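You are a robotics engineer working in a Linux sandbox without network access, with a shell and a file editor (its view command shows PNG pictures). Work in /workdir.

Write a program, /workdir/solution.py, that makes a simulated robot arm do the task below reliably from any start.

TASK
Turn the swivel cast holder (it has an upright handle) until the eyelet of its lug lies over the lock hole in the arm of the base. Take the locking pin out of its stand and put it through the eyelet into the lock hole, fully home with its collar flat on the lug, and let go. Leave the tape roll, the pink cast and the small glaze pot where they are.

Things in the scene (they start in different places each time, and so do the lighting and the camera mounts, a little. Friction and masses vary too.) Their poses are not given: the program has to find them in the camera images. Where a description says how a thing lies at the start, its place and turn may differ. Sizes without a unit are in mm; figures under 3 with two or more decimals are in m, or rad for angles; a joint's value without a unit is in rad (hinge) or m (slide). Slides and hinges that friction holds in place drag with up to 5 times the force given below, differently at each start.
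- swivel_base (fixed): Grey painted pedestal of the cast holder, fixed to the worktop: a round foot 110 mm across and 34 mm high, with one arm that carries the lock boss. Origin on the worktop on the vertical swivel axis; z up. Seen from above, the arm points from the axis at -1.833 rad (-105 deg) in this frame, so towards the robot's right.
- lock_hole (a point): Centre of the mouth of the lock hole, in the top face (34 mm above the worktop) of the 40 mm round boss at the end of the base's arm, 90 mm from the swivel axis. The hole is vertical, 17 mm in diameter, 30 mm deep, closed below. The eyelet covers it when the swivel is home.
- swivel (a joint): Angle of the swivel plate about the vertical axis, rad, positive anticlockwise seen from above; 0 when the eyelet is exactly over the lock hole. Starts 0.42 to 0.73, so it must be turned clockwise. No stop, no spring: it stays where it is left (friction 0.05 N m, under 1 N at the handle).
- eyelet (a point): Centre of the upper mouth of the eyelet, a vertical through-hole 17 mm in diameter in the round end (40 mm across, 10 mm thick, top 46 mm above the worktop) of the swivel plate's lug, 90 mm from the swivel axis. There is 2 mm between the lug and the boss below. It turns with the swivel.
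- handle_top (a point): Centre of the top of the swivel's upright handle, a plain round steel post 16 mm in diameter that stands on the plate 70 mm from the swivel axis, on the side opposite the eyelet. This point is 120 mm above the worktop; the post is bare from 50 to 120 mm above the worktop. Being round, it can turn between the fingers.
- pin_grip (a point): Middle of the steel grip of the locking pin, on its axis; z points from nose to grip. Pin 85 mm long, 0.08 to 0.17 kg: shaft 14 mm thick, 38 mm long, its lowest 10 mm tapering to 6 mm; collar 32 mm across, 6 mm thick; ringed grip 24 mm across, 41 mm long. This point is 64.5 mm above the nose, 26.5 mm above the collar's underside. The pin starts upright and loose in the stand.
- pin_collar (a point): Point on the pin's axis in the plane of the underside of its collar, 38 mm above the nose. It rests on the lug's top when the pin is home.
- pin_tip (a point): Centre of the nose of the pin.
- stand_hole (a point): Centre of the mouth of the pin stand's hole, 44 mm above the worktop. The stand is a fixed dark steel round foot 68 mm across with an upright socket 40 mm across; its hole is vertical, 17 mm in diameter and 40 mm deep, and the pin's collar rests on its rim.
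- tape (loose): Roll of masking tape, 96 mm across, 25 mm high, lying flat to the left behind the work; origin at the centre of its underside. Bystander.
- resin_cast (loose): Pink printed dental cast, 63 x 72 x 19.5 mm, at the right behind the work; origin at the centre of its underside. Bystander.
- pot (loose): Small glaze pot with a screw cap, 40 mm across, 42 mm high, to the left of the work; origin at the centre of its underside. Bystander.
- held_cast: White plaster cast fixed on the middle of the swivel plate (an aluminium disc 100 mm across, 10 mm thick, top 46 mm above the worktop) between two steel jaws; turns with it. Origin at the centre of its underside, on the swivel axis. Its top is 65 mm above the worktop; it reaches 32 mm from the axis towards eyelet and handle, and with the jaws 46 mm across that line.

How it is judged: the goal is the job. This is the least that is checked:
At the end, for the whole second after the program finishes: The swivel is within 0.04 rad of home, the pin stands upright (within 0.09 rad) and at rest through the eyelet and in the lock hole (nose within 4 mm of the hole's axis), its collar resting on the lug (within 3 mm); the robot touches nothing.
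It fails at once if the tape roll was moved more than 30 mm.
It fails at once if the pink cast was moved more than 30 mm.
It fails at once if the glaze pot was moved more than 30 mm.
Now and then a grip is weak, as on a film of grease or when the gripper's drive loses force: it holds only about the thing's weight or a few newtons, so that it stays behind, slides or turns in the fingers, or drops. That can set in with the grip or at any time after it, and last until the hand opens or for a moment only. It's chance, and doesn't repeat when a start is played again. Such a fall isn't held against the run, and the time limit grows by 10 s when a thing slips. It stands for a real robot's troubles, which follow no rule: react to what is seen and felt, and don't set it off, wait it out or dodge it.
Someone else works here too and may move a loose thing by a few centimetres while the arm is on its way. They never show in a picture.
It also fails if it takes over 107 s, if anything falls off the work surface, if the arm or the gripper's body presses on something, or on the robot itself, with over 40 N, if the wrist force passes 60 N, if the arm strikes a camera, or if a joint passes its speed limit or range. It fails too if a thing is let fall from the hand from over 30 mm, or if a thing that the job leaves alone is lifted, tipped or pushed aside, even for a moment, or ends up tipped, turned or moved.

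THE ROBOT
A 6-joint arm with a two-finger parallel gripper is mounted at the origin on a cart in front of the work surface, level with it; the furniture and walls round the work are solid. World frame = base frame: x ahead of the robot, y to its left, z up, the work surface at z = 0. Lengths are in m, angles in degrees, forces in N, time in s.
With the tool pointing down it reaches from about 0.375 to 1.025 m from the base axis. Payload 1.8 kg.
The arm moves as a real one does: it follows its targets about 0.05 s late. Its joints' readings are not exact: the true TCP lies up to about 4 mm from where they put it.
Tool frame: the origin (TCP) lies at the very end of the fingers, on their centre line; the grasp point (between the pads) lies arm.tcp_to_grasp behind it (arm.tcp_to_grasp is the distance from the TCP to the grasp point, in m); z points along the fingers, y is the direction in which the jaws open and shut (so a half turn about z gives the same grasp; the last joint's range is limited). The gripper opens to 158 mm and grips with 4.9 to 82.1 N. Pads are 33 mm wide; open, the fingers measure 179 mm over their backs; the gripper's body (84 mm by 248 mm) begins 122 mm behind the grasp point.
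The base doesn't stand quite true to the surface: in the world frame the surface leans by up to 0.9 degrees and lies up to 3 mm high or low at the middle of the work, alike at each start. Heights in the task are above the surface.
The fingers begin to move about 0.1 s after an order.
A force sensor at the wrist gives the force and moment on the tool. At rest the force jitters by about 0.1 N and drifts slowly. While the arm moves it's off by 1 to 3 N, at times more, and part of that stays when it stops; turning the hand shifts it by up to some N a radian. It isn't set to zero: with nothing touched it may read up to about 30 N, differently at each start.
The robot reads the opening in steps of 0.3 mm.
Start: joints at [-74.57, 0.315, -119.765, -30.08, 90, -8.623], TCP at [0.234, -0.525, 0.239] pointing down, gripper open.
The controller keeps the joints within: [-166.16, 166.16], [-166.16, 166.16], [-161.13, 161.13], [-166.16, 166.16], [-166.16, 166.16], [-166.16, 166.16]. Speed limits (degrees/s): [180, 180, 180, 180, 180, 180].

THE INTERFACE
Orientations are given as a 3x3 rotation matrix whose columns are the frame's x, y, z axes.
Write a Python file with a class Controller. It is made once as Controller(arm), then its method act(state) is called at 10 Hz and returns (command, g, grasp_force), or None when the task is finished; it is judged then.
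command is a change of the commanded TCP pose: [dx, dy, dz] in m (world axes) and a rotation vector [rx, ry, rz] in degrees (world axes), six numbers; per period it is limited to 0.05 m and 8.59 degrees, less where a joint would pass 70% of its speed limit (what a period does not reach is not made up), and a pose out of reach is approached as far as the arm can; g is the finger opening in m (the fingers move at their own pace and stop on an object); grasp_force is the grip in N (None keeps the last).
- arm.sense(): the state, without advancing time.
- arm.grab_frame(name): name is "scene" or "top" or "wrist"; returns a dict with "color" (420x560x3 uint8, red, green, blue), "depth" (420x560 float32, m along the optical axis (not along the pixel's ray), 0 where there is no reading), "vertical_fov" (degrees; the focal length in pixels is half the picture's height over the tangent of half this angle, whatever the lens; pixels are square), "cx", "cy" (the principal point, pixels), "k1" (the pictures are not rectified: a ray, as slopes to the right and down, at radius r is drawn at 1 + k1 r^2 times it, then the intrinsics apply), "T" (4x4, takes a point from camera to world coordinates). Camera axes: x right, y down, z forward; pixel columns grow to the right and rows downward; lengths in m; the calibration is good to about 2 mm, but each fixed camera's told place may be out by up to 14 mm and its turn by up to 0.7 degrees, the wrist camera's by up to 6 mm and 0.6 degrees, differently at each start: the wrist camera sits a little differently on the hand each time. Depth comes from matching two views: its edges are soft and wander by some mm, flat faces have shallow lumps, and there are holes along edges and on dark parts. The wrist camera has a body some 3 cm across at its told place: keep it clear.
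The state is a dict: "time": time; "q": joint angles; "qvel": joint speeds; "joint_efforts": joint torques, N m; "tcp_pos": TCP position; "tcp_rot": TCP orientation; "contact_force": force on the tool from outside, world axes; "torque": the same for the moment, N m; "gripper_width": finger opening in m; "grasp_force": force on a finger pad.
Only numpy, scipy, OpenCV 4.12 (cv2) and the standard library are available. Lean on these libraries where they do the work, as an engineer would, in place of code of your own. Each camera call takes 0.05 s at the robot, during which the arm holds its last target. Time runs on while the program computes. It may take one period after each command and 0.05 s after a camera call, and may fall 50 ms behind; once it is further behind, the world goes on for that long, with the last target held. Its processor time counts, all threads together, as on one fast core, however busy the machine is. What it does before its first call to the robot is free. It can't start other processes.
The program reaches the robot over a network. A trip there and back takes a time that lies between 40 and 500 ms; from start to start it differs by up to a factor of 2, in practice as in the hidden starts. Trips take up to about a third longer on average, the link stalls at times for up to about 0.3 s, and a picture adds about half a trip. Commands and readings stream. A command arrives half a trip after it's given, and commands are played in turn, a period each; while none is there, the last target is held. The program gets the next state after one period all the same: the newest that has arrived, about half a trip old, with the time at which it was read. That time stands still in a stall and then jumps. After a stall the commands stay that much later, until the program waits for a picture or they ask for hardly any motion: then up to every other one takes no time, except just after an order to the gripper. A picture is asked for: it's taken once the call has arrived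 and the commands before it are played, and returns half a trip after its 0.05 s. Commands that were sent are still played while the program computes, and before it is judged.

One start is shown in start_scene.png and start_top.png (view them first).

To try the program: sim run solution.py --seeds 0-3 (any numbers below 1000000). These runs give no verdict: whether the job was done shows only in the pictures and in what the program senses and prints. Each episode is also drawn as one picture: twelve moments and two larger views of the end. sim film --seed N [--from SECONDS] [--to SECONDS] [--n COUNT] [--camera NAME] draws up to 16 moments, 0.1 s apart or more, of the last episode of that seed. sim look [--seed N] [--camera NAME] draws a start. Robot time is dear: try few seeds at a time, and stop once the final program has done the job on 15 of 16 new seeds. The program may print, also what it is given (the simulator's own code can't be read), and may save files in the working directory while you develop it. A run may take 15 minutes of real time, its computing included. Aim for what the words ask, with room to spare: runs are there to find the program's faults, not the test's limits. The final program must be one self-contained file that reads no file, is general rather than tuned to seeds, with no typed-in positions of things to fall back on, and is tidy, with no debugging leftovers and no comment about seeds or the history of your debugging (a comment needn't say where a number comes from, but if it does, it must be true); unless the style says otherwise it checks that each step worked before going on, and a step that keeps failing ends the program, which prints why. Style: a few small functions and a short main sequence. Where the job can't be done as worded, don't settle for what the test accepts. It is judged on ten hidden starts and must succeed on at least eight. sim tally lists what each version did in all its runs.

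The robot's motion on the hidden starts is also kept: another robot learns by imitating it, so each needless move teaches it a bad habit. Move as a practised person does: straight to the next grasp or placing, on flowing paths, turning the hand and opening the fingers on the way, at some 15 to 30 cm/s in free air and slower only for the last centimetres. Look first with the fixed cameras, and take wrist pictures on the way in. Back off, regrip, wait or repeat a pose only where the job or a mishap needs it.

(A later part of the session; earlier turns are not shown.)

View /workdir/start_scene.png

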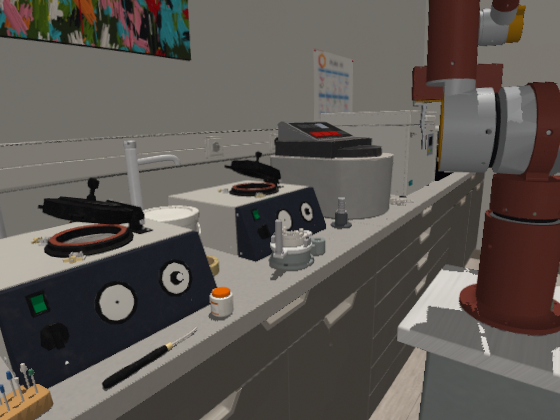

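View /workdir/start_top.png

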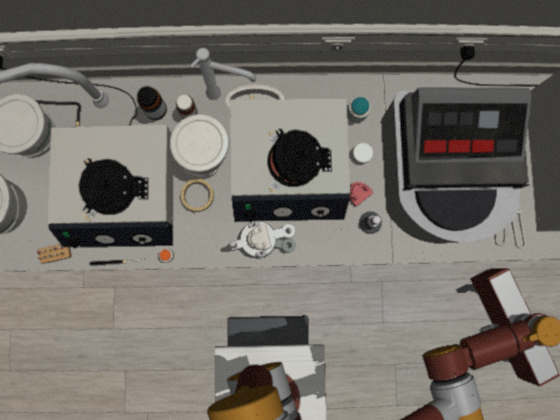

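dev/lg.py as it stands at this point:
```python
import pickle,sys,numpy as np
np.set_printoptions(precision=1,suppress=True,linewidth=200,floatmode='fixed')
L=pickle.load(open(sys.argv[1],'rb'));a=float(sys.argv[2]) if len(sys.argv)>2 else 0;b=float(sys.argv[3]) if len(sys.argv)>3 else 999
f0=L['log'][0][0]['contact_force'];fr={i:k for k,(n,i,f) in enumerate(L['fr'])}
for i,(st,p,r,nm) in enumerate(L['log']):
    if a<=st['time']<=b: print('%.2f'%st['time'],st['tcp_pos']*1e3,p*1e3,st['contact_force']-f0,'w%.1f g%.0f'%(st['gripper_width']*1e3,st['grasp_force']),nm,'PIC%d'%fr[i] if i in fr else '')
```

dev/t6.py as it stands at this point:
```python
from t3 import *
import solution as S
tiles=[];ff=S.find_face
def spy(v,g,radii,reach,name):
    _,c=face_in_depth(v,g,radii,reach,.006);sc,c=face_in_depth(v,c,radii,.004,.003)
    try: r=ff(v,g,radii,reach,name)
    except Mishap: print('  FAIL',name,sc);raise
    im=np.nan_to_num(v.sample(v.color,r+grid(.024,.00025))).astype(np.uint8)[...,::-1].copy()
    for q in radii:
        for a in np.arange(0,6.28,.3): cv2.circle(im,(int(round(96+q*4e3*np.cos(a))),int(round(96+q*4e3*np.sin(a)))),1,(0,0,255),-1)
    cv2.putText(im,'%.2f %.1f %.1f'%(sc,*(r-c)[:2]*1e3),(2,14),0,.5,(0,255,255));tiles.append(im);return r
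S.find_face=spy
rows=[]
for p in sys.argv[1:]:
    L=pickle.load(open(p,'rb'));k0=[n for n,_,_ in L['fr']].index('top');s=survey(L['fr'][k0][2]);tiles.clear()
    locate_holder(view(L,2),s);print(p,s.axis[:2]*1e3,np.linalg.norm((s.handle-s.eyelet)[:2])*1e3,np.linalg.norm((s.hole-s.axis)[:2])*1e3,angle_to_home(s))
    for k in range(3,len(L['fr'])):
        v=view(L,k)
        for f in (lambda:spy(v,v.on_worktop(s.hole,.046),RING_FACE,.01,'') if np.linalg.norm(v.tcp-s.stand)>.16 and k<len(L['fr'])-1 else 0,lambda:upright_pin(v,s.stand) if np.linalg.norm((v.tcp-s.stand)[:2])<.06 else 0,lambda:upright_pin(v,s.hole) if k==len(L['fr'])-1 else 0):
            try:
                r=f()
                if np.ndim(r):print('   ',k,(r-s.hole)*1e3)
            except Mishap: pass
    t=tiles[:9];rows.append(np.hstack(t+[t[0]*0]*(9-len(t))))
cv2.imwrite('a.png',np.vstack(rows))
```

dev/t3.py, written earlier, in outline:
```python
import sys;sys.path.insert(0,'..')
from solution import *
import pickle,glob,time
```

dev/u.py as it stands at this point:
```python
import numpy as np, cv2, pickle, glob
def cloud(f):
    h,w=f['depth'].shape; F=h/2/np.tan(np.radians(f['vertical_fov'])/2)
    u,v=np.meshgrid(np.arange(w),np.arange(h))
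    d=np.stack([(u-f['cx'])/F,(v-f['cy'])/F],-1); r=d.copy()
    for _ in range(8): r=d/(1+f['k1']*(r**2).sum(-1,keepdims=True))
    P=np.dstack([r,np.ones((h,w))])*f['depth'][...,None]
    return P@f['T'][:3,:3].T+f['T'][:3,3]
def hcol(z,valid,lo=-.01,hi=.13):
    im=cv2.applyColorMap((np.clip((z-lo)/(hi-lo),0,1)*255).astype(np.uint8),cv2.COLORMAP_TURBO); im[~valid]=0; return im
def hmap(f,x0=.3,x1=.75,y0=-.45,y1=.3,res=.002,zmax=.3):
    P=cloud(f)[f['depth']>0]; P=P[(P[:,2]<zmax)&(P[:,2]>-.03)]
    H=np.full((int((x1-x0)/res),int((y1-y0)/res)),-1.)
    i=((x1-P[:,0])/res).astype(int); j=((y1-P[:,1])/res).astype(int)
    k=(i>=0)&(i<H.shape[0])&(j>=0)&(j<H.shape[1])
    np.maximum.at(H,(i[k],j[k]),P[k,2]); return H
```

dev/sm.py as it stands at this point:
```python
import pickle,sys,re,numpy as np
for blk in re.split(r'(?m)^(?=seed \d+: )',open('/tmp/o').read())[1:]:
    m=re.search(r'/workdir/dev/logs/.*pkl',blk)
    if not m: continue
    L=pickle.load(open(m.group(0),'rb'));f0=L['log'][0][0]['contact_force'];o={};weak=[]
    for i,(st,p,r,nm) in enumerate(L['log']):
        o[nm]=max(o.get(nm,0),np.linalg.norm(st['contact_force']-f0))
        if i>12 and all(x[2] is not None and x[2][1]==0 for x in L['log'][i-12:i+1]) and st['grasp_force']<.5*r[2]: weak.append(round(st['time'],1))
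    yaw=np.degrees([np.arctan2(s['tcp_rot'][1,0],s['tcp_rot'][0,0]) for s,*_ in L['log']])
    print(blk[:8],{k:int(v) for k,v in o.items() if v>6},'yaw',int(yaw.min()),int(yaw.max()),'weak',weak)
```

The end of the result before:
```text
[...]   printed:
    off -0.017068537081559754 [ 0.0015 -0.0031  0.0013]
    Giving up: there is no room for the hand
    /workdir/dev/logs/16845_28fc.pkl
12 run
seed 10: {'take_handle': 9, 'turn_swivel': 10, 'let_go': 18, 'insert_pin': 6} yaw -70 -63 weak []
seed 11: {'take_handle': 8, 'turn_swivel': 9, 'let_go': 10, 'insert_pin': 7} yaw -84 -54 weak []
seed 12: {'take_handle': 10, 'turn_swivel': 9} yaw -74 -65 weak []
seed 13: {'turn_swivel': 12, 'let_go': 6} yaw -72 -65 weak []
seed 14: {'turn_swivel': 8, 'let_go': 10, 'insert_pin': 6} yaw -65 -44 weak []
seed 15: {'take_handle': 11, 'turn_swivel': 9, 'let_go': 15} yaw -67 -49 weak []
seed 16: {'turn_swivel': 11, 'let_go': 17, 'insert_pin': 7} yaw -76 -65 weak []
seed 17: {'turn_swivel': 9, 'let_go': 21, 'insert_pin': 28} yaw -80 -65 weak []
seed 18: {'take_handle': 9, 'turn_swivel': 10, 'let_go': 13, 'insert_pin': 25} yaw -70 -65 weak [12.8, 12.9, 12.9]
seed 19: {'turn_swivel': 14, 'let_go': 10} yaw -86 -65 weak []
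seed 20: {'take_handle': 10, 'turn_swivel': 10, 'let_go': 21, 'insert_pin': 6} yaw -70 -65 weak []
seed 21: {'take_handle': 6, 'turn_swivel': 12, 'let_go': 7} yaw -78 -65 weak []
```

```bash
cd /workdir/dev; python3 lg.py logs/16778_5f6b.pkl 4.5 9.3; echo; python3 lg.py logs/16816_adc5.pkl 16.8 20.5; echo;  python3 lg.py logs/16825_e611.pkl 17.8 21; python3 t6.py logs/16778_5f6b.pkl logs/16778_b124.pkl logs/16816_adc5.pkl logs/16825_e611.pkl logs/16837_03c8.pkl logs/16845_28fc.pkl logs/16778_2910.pkl logs/16778_cedb.pkl
cat > t7.py <<'E'
from t3 import *
from u import hcol
ims=[]
for p in ('logs/16837_03c8.pkl','logs/16845_28fc.pkl'):
    L=pickle.load(open(p,'rb'));s=survey(L['fr'][1][2]);g=s.stand+.056*UP;print(s.stand*1e3)
    for lean in (0,.1,.2,.3):print(lean,[round(clearance(s.obstacles,g,hand(np.radians(y),lean))*1e3) for y in range(-120,121,10)])
    ims.append(cv2.resize(L['fr'][1][2]['color'][130:300,230:460,::-1],None,fx=3,fy=3))
cv2.imwrite('b.png',np.hstack(ims))
E
python3 t7.py
```

View /workdir/dev/a.png

View /workdir/dev/b.png

```text
4.52 [449.1 141.6 167.0] [451.6 152.1 162.7] [ 0.3 -0.2  0.4] w100.1 g0 take_handle PIC2
5.12 [453.1 150.2 164.5] [449.1 155.4 156.0] [-0.4 -0.2  0.1] w100.1 g0 take_handle 
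5.21 [453.1 150.2 164.5] [446.7 158.6 143.9] [-0.4  0.0  0.0] w100.1 g0 take_handle 
5.31 [453.2 150.2 164.5] [445.3 160.3 131.0] [-0.7 -0.7  0.1] w100.1 g0 take_handle 
5.41 [454.7 152.3 164.6] [444.8 161.0 120.7] [-0.6  0.1 -0.3] w93.6 g0 take_handle 
5.46 [455.8 153.9 163.8] [444.6 161.3 113.2] [ 0.6 -0.8  2.1] w81.5 g0 take_handle 
5.62 [449.6 159.0 145.2] [444.6 161.3 108.5] [-1.1 -0.4 -1.6] w43.8 g0 take_handle 
5.70 [448.1 160.7 133.9] [444.6 161.3 106.7] [ 0.1  0.3 -1.3] w40.6 g0 take_handle 
5.82 [446.9 161.6 120.9] [444.6 161.3 106.7] [-0.3  0.7 -0.1] w40.1 g0 close_on 
5.91 [447.0 161.7 114.0] [444.6 161.3 106.7] [ 0.2  0.6 -0.3] w40.1 g0 close_on 
6.02 [446.2 161.6 108.4] [444.6 161.3 106.7] [-0.1  0.4 -0.3] w40.1 g0 close_on 
6.12 [445.7 161.5 106.5] [444.6 161.3 106.7] [-0.1  0.1  0.2] w40.1 g0 close_on 
6.17 [445.6 161.3 106.5] [444.6 161.3 106.7] [-0.3 -0.3  0.2] w39.5 g0 close_on 
6.30 [445.4 161.3 106.2] [447.5 161.9 106.7] [ 0.4  0.0 -0.3] w15.6 g12 turn_swivel 
6.42 [445.4 161.3 106.2] [454.0 162.6 106.7] [ 0.8 -0.1 -0.3] w15.9 g8 turn_swivel 
6.49 [445.3 161.3 106.2] [461.5 162.7 106.7] [ 0.9 -0.1 -0.3] w15.9 g8 turn_swivel 
6.59 [445.3 161.3 106.2] [468.9 162.0 106.7] [ 0.7 -0.1 -0.1] w15.9 g8 turn_swivel 
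6.70 [446.1 161.5 106.1] [475.9 160.6 106.7] [-3.7 -0.9  9.1] w15.9 g8 turn_swivel 
6.81 [452.2 162.7 106.0] [480.4 159.3 106.7] [-2.7 -0.2  7.2] w15.9 g8 turn_swivel 
6.90 [458.9 163.6 106.0] [482.0 158.8 106.7] [-3.0  0.2  6.3] w15.9 g8 turn_swivel 
7.00 [466.2 163.9 106.1] [482.0 158.8 106.7] [-3.1 -1.3  5.8] w15.9 g8 turn_swivel 
7.11 [474.0 163.3 106.1] [480.0 162.2 106.1] [-2.7 -1.3  4.7] w15.9 g8 turn_swivel PIC3
7.67 [481.8 161.5 106.2] [478.7 162.6 106.1] [-0.8  4.6  0.9] w15.9 g8 turn_swivel 
7.74 [481.9 161.4 106.2] [478.7 162.6 106.1] [-0.2  5.6 -0.1] w15.9 g8 turn_swivel 
7.82 [482.0 161.4 106.2] [480.2 162.1 106.2] [-0.0  6.0 -0.4] w15.9 g8 turn_swivel PIC4
8.34 [481.9 161.4 106.3] [478.7 162.5 106.2] [ 1.4  5.3 -1.8] w15.9 g8 turn_swivel 
8.43 [481.9 161.4 106.3] [478.7 162.5 106.2] [ 1.4  5.3 -1.7] w15.9 g8 turn_swivel 
8.54 [481.9 161.4 106.3] [480.2 162.0 106.2] [ 1.5  5.3 -1.7] w15.9 g8 turn_swivel PIC5
9.02 [482.0 161.4 106.2] [478.8 162.5 106.2] [0.8 5.2 0.1] w15.9 g8 turn_swivel 
9.12 [482.0 161.4 106.2] [478.8 162.5 106.2] [ 0.7  5.2 -0.0] w15.9 g8 turn_swivel 
9.21 [482.0 161.4 106.2] [478.6 162.1 108.3] [ 0.7  5.2 -0.0] w15.9 g8 take_handle PIC6

16.85 [432.0 -35.0 125.4] [433.4 -36.3 108.7] [ 0.2 -0.1 -1.4] w23.4 g25 insert_pin 
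16.98 [432.7 -35.2 125.7] [433.4 -36.3 103.9] [-0.6  0.1 -1.1] w23.7 g12 insert_pin 
17.06 [434.4 -35.6 125.1] [433.4 -36.3  99.1] [ 0.0  0.3 -0.7] w23.7 g12 insert_pin 
17.13 [434.6 -35.6 121.3] [433.4 -36.3  94.4] [ 0.9  0.3 -0.9] w23.7 g12 insert_pin 
17.26 [433.8 -35.3 113.9] [433.4 -36.3  89.6] [ 0.7  1.2 -1.7] w23.7 g12 insert_pin 
17.35 [434.1 -35.6 109.2] [433.4 -36.3  84.9] [ 0.6  0.1 -1.5] w23.7 g12 insert_pin 
17.45 [434.1 -35.5 104.6] [433.4 -36.3  80.1] [ 0.4  0.0 -1.6] w23.7 g12 insert_pin 
17.58 [434.0 -35.5  98.0] [433.4 -36.3  75.3] [-0.2  0.7 -1.6] w23.7 g12 insert_pin 
17.66 [434.0 -35.6  94.4] [433.4 -36.3  70.6] [-0.2  0.4 -1.9] w23.7 g12 insert_pin 
17.79 [433.4 -35.5  88.2] [433.4 -36.3  65.8] [ 0.6  0.5 -2.9] w23.7 g12 insert_pin 
17.88 [434.6 -35.5  85.8] [433.4 -36.3  61.6] [ 0.3  0.5 -0.5] w23.7 g12 insert_pin 
17.98 [434.3 -35.1  81.1] [433.4 -36.3  60.1] [ 0.5  2.1 -1.4] w23.7 g12 insert_pin 
18.07 [434.0 -35.6  76.6] [433.4 -36.3  59.4] [ 0.2 -0.0 -1.2] w23.7 g12 insert_pin 
18.16 [434.3 -36.1  72.8] [433.4 -36.3  58.8] [ 0.6 -1.1 -1.5] w23.7 g12 insert_pin 
18.26 [434.0 -36.1  67.8] [433.4 -36.3  58.1] [ 0.3 -0.2 -1.6] w23.7 g12 insert_pin 
18.39 [433.8 -36.1  63.0] [433.4 -36.3  58.1] [-0.6  0.5 -0.7] w23.7 g12 insert_pin 
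18.49 [435.8 -36.7  61.9] [433.4 -36.3  58.1] [-9.8  2.9 20.6] w23.7 g12 insert_pin 
18.58 [436.2 -37.4  61.4] [436.2 -37.4  61.4] [-11.1   2.6  23.1] w23.7 g12 insert_pin 
18.68 [436.3 -37.7  61.1] [436.2 -37.4  62.6] [-11.8   2.2  23.8] w23.7 g12 insert_pin 
18.79 [436.4 -38.0  60.5] [436.4 -38.0  60.5] [-13.0   2.1  25.6] w23.7 g12 insert_pin 
18.89 [436.4 -38.1  60.2] [436.4 -38.0  61.7] [-12.0   1.5  23.7] w23.7 g12 insert_pin 
18.98 [436.4 -38.1  60.2] [436.4 -38.1  60.2] [-12.1   1.4  23.9] w23.7 g12 insert_pin 
19.07 [436.4 -38.1  60.2] [436.4 -38.1  61.3] [-11.8   1.4  23.8] w23.7 g12 insert_pin 
19.12 [436.3 -38.0  60.3] [436.4 -38.1  65.9] [-8.1  0.6 15.5] w23.7 g12 insert_pin 
19.29 [436.0 -37.8  60.4] [436.4 -38.1  76.2] [-3.3  0.3  8.0] w23.7 g12 insert_pin 
19.39 [436.1 -37.9  60.2] [436.4 -38.1  91.8] [-5.6  1.4 14.9] w23.7 g12 insert_pin 
19.48 [436.1 -37.9  60.2] [436.4 -38.1 106.8] [-6.3  1.5 16.1] w23.7 g12 insert_pin 
19.57 [436.2 -38.0  60.2] [436.4 -38.1 118.5] [-8.6  2.0 19.9] w23.7 g12 insert_pin 
19.61 [436.2 -38.0  60.1] [436.3 -38.1 127.0] [-8.7  2.2 20.5] w23.7 g12 insert_pin 
19.78 [433.4 -37.1  65.3] [436.2 -38.0 132.4] [ 1.9 -0.5 -4.1] w23.7 g12 insert_pin 
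19.88 [433.3 -37.1  76.4] [436.0 -37.9 134.5] [ 1.8 -1.0 -5.3] w23.7 g12 insert_pin 
19.98 [434.2 -36.8  94.1] [435.0 -37.3 131.6] [-0.0  1.1 -2.1] w23.7 g12 insert_pin 
20.09 [434.9 -37.2 109.5] [433.4 -36.4 126.4] [ 1.0  1.6 -0.8] w23.7 g12 insert_pin 
20.18 [434.6 -38.1 118.8] [432.7 -36.0 124.1] [ 0.8 -0.1 -0.5] w23.7 g12 insert_pin 
20.24 [434.3 -38.0 123.1] [433.2 -36.7 120.9] [ 0.2  0.3 -0.5] w23.7 g12 insert_pin PIC6

17.87 [441.4 -47.3 124.9] [440.3 -48.6 103.6] [0.5 0.2 0.2] w23.7 g12 insert_pin 
17.97 [441.3 -47.4 119.3] [440.3 -48.6  98.9] [ 0.3 -0.2 -1.1] w23.7 g10 insert_pin 
18.03 [440.7 -47.3 115.0] [440.3 -48.6  94.1] [ 0.5 -0.2 -1.8] w23.7 g12 insert_pin 
18.17 [441.1 -47.4 108.1] [440.3 -48.6  89.4] [ 0.4  0.3 -0.5] w23.7 g12 insert_pin 
18.27 [441.0 -47.3 103.0] [440.3 -48.6  84.6] [-0.1 -0.7 -0.8] w23.7 g12 insert_pin 
18.37 [440.9 -47.4  98.1] [440.3 -48.6  79.9] [ 0.0 -0.4 -1.0] w23.7 g12 insert_pin 
18.47 [441.0 -47.4  93.4] [440.3 -48.6  75.1] [ 0.2  0.1 -0.9] w23.7 g12 insert_pin 
18.56 [440.5 -47.8  88.8] [440.3 -48.6  70.3] [-0.2 -0.1 -1.9] w23.7 g12 insert_pin 
18.67 [440.9 -48.5  84.8] [440.3 -48.6  65.6] [-0.5 -0.4  0.1] w23.7 g12 insert_pin 
18.76 [440.8 -48.4  80.2] [440.3 -48.6  61.4] [-1.1 -0.3 -0.9] w23.7 g12 insert_pin 
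18.87 [440.8 -48.5  75.0] [440.3 -48.6  59.9] [-0.7  0.2 -1.4] w23.7 g12 insert_pin 
18.94 [440.8 -48.5  71.5] [440.3 -48.6  59.2] [-0.5  0.3 -1.1] w23.7 g12 insert_pin 
19.04 [440.9 -48.5  67.2] [440.3 -48.6  58.6] [-0.5  0.8 -0.5] w23.7 g12 insert_pin 
19.15 [442.9 -49.3  64.1] [440.3 -48.6  57.9] [-5.8  1.5 13.7] w23.7 g12 insert_pin 
19.27 [444.1 -50.8  62.5] [440.3 -48.6  57.9] [-9.8  1.4 22.5] w23.7 g12 insert_pin 
19.38 [444.2 -51.0  61.9] [444.2 -51.0  61.9] [-10.4   0.7  22.8] w23.7 g12 insert_pin 
19.48 [444.3 -51.3  61.4] [444.2 -51.0  63.1] [-10.1   0.4  22.7] w23.7 g12 insert_pin 
19.57 [444.4 -51.5  60.9] [444.2 -51.0  67.7] [-9.9 -0.2 22.6] w23.7 g12 insert_pin 
19.67 [444.4 -51.5  60.7] [444.2 -51.0  77.9] [-9.8 -0.1 21.8] w23.7 g12 insert_pin 
19.75 [444.4 -51.5  60.7] [444.4 -51.5  60.7] [-10.6   1.4  22.7] w23.7 g12 insert_pin 
19.88 [444.2 -51.4  61.0] [444.4 -51.5  61.9] [-0.8 -0.5  4.2] w23.7 g12 insert_pin 
19.96 [441.9 -50.5  62.1] [444.4 -51.5  66.5] [ 1.3 -0.8 -2.5] w23.7 g12 insert_pin 
20.07 [442.7 -50.6  72.7] [444.4 -51.5  76.7] [-2.4 -0.5 -1.5] w23.7 g12 insert_pin 
20.13 [446.5 -52.8  73.4] [444.4 -51.5  92.3] [-5.2  0.5  9.6] w23.9 g12 insert_pin 
20.27 [444.6 -52.0  60.9] [444.4 -51.5 107.1] [-3.5  1.2  2.3] w23.7 g12 insert_pin 
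20.37 [444.0 -52.0  63.2] [444.4 -51.5 118.7] [-0.6 -0.8 -1.4] w23.7 g12 insert_pin 
20.41 [443.6 -51.2  65.9] [444.4 -51.5 127.1] [ 1.4  1.6 -1.7] w23.7 g12 insert_pin 
20.57 [442.0 -51.7  86.8] [444.2 -51.4 132.3] [-0.7 -0.2 -1.3] w23.7 g12 insert_pin 
20.64 [443.3 -51.6  98.0] [443.8 -51.1 134.3] [ 0.8  0.6 -1.8] w23.7 g12 insert_pin 
20.76 [443.8 -52.2 113.8] [442.4 -50.2 131.0] [ 1.6  1.3 -0.7] w23.7 g12 insert_pin 
20.82 [443.4 -53.0 120.5] [440.4 -48.8 126.0] [ 0.2 -0.7 -0.7] w23.7 g12 insert_pin 
20.98 [443.1 -53.0 130.0] [439.5 -48.2 123.9] [-0.7 -0.0 -1.5] w23.7 g12 insert_pin 
logs/16778_5f6b.pkl [458.8  93.2] 159.15590350536192 89.67877085682345 -0.5339963830167838
    3 [-3.4  1.4 12.5]
    4 [-4.2  1.6 12.3]
    5 [-4.   1.6 12.4]
    6 [-4.2  2.  12.4]
    7 [-3.8  2.  12.3]
    8 [-3.4  1.6 12.4]
    9 [-3.4  1.6 12.4]
    10 [-3.4  1.6 12.4]
    11 [-3.4  1.6 12.5]
    12 [-2.   1.  12.1]
    13 [-4.8  1.6 12.4]
    14 [-2.4  1.4 12.4]
    15 [-2.8  1.4 12.4]
    16 [-2.2  1.4 12.4]
    17 [-0.8  1.  12.2]
    18 [-2.   1.2 12.4]
    19 [-2.   1.2 12.4]
    20 [-1.8  0.8 12.5]
logs/16778_b124.pkl [473.7  69.6] 160.09540627754106 89.68203504473128 -0.6007191156239422
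    3 [-3.8  0.4 12.4]
    4 [-3.8  0.4 12.4]
    5 [-3.8  0.4 12.3]
    6 [-3.8  0.4 12.4]
    7 [-3.4  0.4 11.9]
    8 [-2.4 -0.2 12.3]
    9 [-1.4 -0.  12.3]
    10 [ -20.2 -180.9    8.3]
    11 [-1.8  0.4 12.5]
    12 [-1.4  0.2 12.7]
logs/16816_adc5.pkl [461.8  49.4] 159.00610036961297 90.0652564107688 -0.6358010536940863
    3 [-1.2  1.2 13.1]
    4 [  57.8 -247.7    7.6]
    5 [-0.4  1.4 12.1]
    6 [ 0.2  1.  12.1]
    7 [ 1.2  0.4 12.4]
logs/16825_e611.pkl [465.8  39.1] 158.705733417293 89.63421698883128 -0.7026204667737317
    3 [-1.6  0.2 12.6]
    4 [   7.4 -126.7    8.9]
    5 [   6.8 -126.3    8.9]
    6 [-1.4  0.8 12.3]
    7 [ 0.2  0.4 12.2]
    8 [ 0.8 -0.2 12.3]
logs/16837_03c8.pkl [475.8   0. ] 158.8257871473339 89.69137840479152 -0.45415458242475104
logs/16845_28fc.pkl [471.4  38.4] 158.11047778997417 89.42231370123885 -0.6204209014664679
logs/16778_2910.pkl [465.2  45.7] 158.9253527273287 89.48084976309971 -0.5608892517473065
    3 [-0.2  0.6 12.3]
    4 [ -12.9 -215.8    6.2]
    5 [-0.6  0.2 11. ]
    6 [ 1.8 -1.  11. ]
logs/16778_cedb.pkl [454.3  22.3] 157.72259284136442 89.51424889010441 -0.45883422174145494
    3 [ 1.  -1.4 13.2]
    4 [  10.6 -279.     7. ]
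    5 [-0.8 -0.2 12.2]
    6 [ 0.2 -1.6 12.5]
[ 497.3 -308.     0. ]
0 [0, 0, 0, 0, 0, 0, 5, 3, 0, 0, 0, 0, 0, 0, 0, 0, 0, 0, 0, 0, 0, 0, 0, 0, 5]
0.1 [0, 0, 0, 0, 4, 12, 18, 17, 9, 0, 0, 0, 0, 0, 0, 0, 0, 0, 0, 0, 0, 0, 0, 0, 0]
0.2 [0, 0, 0, 7, 17, 26, 32, 31, 23, 7, 0, 0, 0, 0, 0, 0, 0, 0, 0, 0, 0, 0, 0, 0, 0]
0.3 [0, 0, 4, 20, 31, 30, 33, 42, 36, 20, 3, 0, 0, 0, 0, 0, 0, 0, 0, 0, 0, 0, 0, 0, 0]
[ 479.4 -323.     0. ]
0 [0, 0, 0, 0, 0, 0, 0, 3, 0, 0, 0, 0, 0, 0, 0, 0, 0, 0, 0, 0, 0, 0, 0, 0, 0]
0.1 [0, 0, 0, 0, 0, 8, 13, 17, 14, 4, 0, 0, 0, 0, 0, 0, 0, 0, 0, 0, 0, 0, 0, 0, 0]
0.2 [0, 0, 0, 0, 14, 22, 27, 31, 28, 18, 0, 0, 0, 0, 0, 0, 0, 0, 0, 0, 0, 0, 0, 0, 0]
0.3 [0, 0, 0, 12, 28, 35, 41, 45, 42, 31, 13, 0, 0, 0, 0, 0, 0, 0, 0, 0, 0, 0, 0, 0, 0]
```

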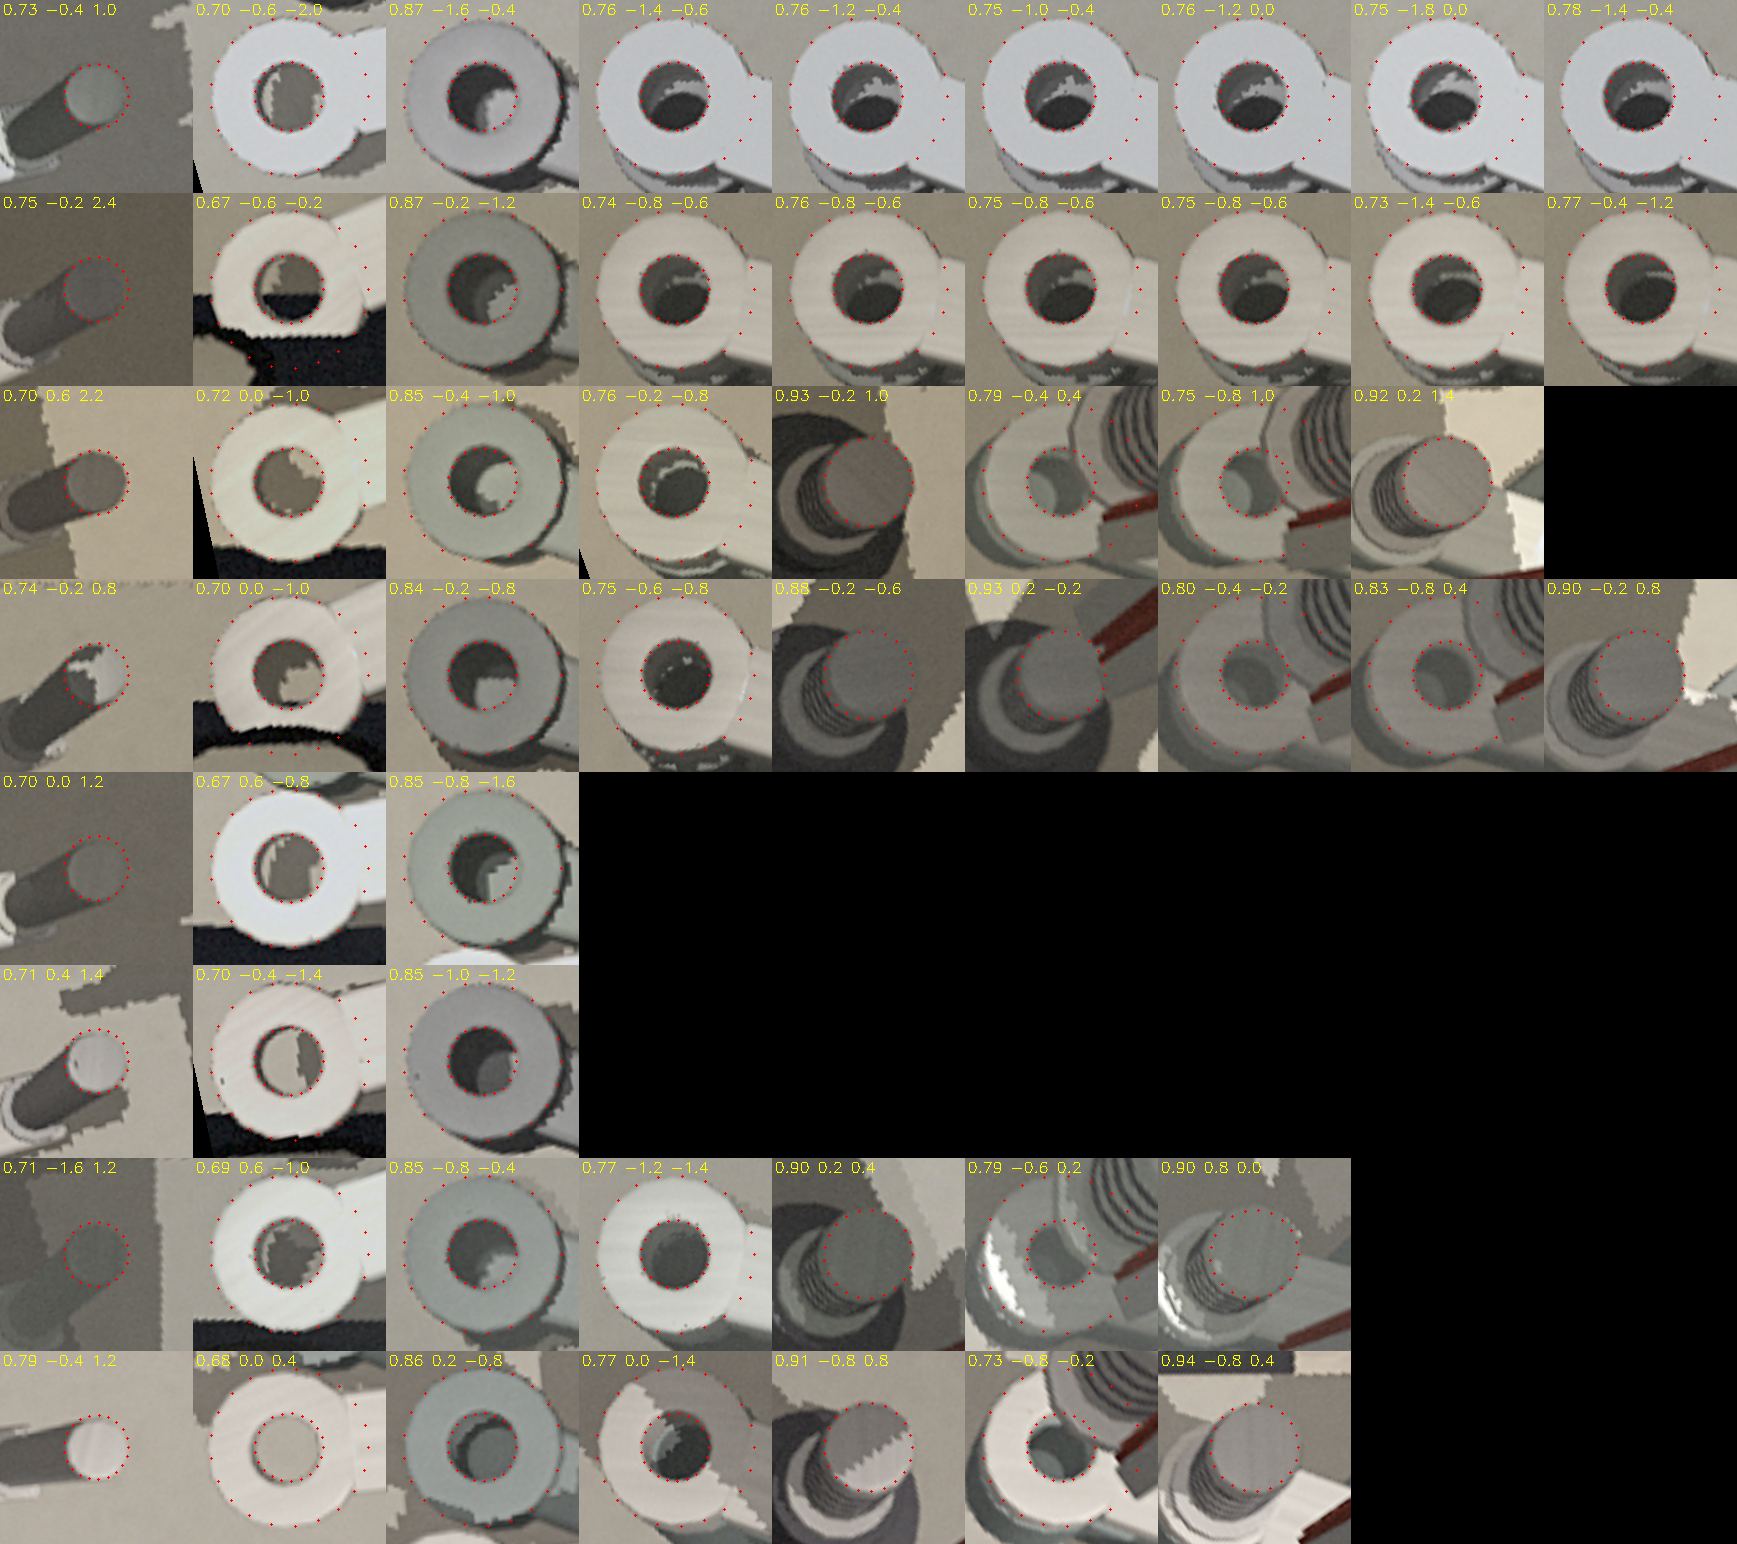

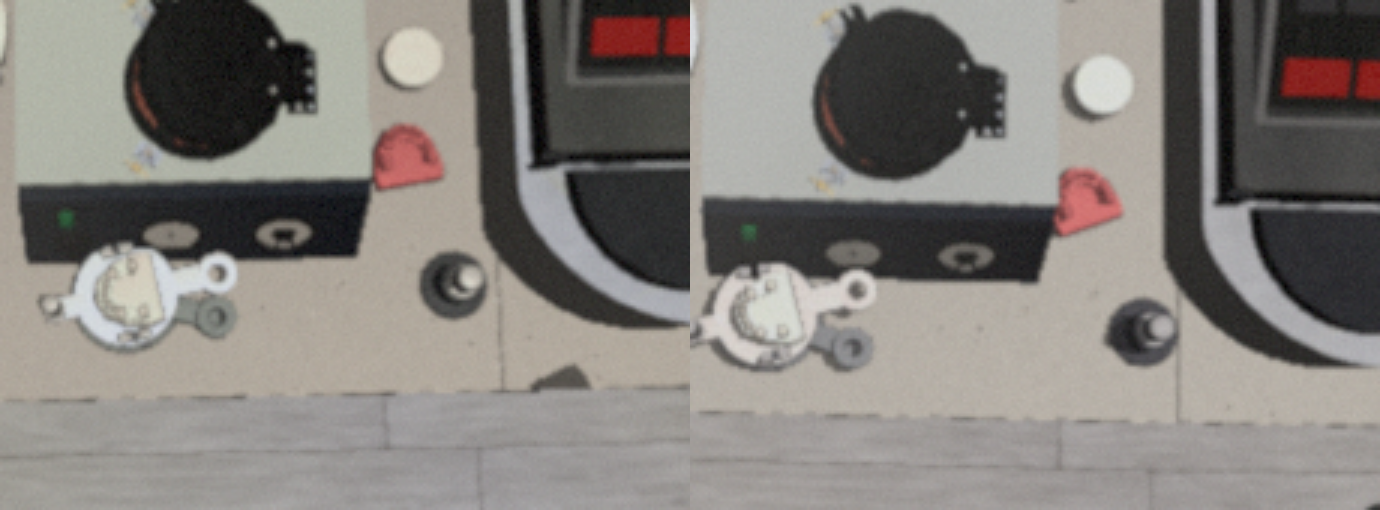

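```bash
cd /workdir/dev; cat > t8.py <<'E'
from t3 import *
from u import hcol
import re
ims=[]
for p in re.findall(r'logs/.*pkl',open('/tmp/o').read()):
    L=pickle.load(open(p,'rb'));g=L['log'];s0=g[0][0]
    ii=[i for i,x in enumerate(g) if x[3] in('insert_pin','let_go') and x[0]['tcp_pos'][2]<.07 and x[0]['time']>15 and x[0]['tcp_pos'][1]>-.13]
    if not ii: continue
    st=max((g[i][0] for i in ii),key=lambda s:s['contact_force'][2])
    s=survey(L['fr'][1][2]);locate_holder(view(L,2),s)
    R=Rotation.from_matrix(st['tcp_rot'])
    print(p,st['tcp_pos']*1e3,'F',st['contact_force']-s0['contact_force'],'M',(st['torque']-s0['torque']).round(2).tolist(),'clear',round(clearance(s.obstacles,st['tcp_pos'],R)*1e3),'q',st['q'])
    if '16825' in p or '16816' in p:
        v=view(L,2);P=v.points
        for nm,Q in(('wrist',P),('top',s.obstacles)):
            Q=Q[(Q[:,2]>.17)&(Q[:,0]>.55)&(Q[:,1]>-.25)&(Q[:,1]<.1)];print(nm,clearance(Q,st['tcp_pos'],R),Q[Q[:,0].argmin()]*1e3)
E
python3 t8.py; cd ..; sim film --seed 18 --from 19.3 --to 19.6 --n 2 --camera top
```

```text
logs/16778_b124.pkl [456.9 -20.8  58.9] F [-10.2   1.8  15. ] M [0.45, 2.92, 0.01] clear 36 q [ -13.4    9.6 -146.3  -66.1   89.9   50.9]
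logs/16778_cedb.pkl [425.6 -63.6  58.2] F [-3.5  1.2  9.5] M [0.32, 1.01, 0.04] clear 46 q [ -20.1    7.1 -150.   -67.4   90.    34.9]
logs/16778_2910.pkl [444.3 -41.8  63.2] F [-1.6  1.5  3.8] M [0.52, 0.6, 0.0] clear 22 q [ -16.5    7.6 -147.6  -65.3   90.    50.4]
logs/16805_3d3a.pkl [ 461.  -122.4   57.5] F [-5.2  1.7  8.9] M [0.44, 1.45, -0.02] clear 22 q [ -25.2   11.7 -143.6  -65.5   89.9   19.7]
logs/16809_4fce.pkl [436.2   3.7  58.9] F [-8.   0.3 13.5] M [0.01, 2.18, 0.04] clear 50 q [ -10.9    7.5 -149.2  -66.9   89.9   39.1]
logs/16810_38d8.pkl [433.7 -36.   58.1] F [-8.1  2.  15.9] M [0.64, 2.36, -0.01] clear 35 q [ -16.2    7.6 -149.4  -67.2   90.    56.2]
logs/16816_adc5.pkl [436.4 -38.   60.5] F [-13.    2.1  25.6] M [0.44, 3.76, -0.09] clear 30 q [ -16.2    7.4 -149.1  -67.    89.8   63.8]
picture: /workdir/pics/part_1_18.png
Traceback (most recent call last):
  File "/workdir/dev/t8.py", line 16, in <module>
    Q=Q[(Q[:,2]>.17)&(Q[:,0]>.55)&(Q[:,1]>-.25)&(Q[:,1]<.1)];print(nm,clearance(Q,st['tcp_pos'],R),Q[Q[:,0].argmin()]*1e3)
                                                                      ~~~~~~~~~^^^^^^^^^^^^^^^^^^^
  File "/workdir/dev/../solution.py", line 335, in clearance
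    return min(np.linalg.norm(np.maximum(np.abs(local - centre) - half, 0), axis=1).min()
  File "/workdir/dev/../solution.py", line 335, in <genexpr>
    return min(np.linalg.norm(np.maximum(np.abs(local - centre) - half, 0), axis=1).min()
               ~~~~~~~~~~~~~~~~~~~~~~~~~~~~~~~~~~~~~~~~~~~~~~~~~~~~~~~~~~~~~~~~~~~~~~~~^^
ValueError: zero-size array to reduction operation minimum which has no identity
```

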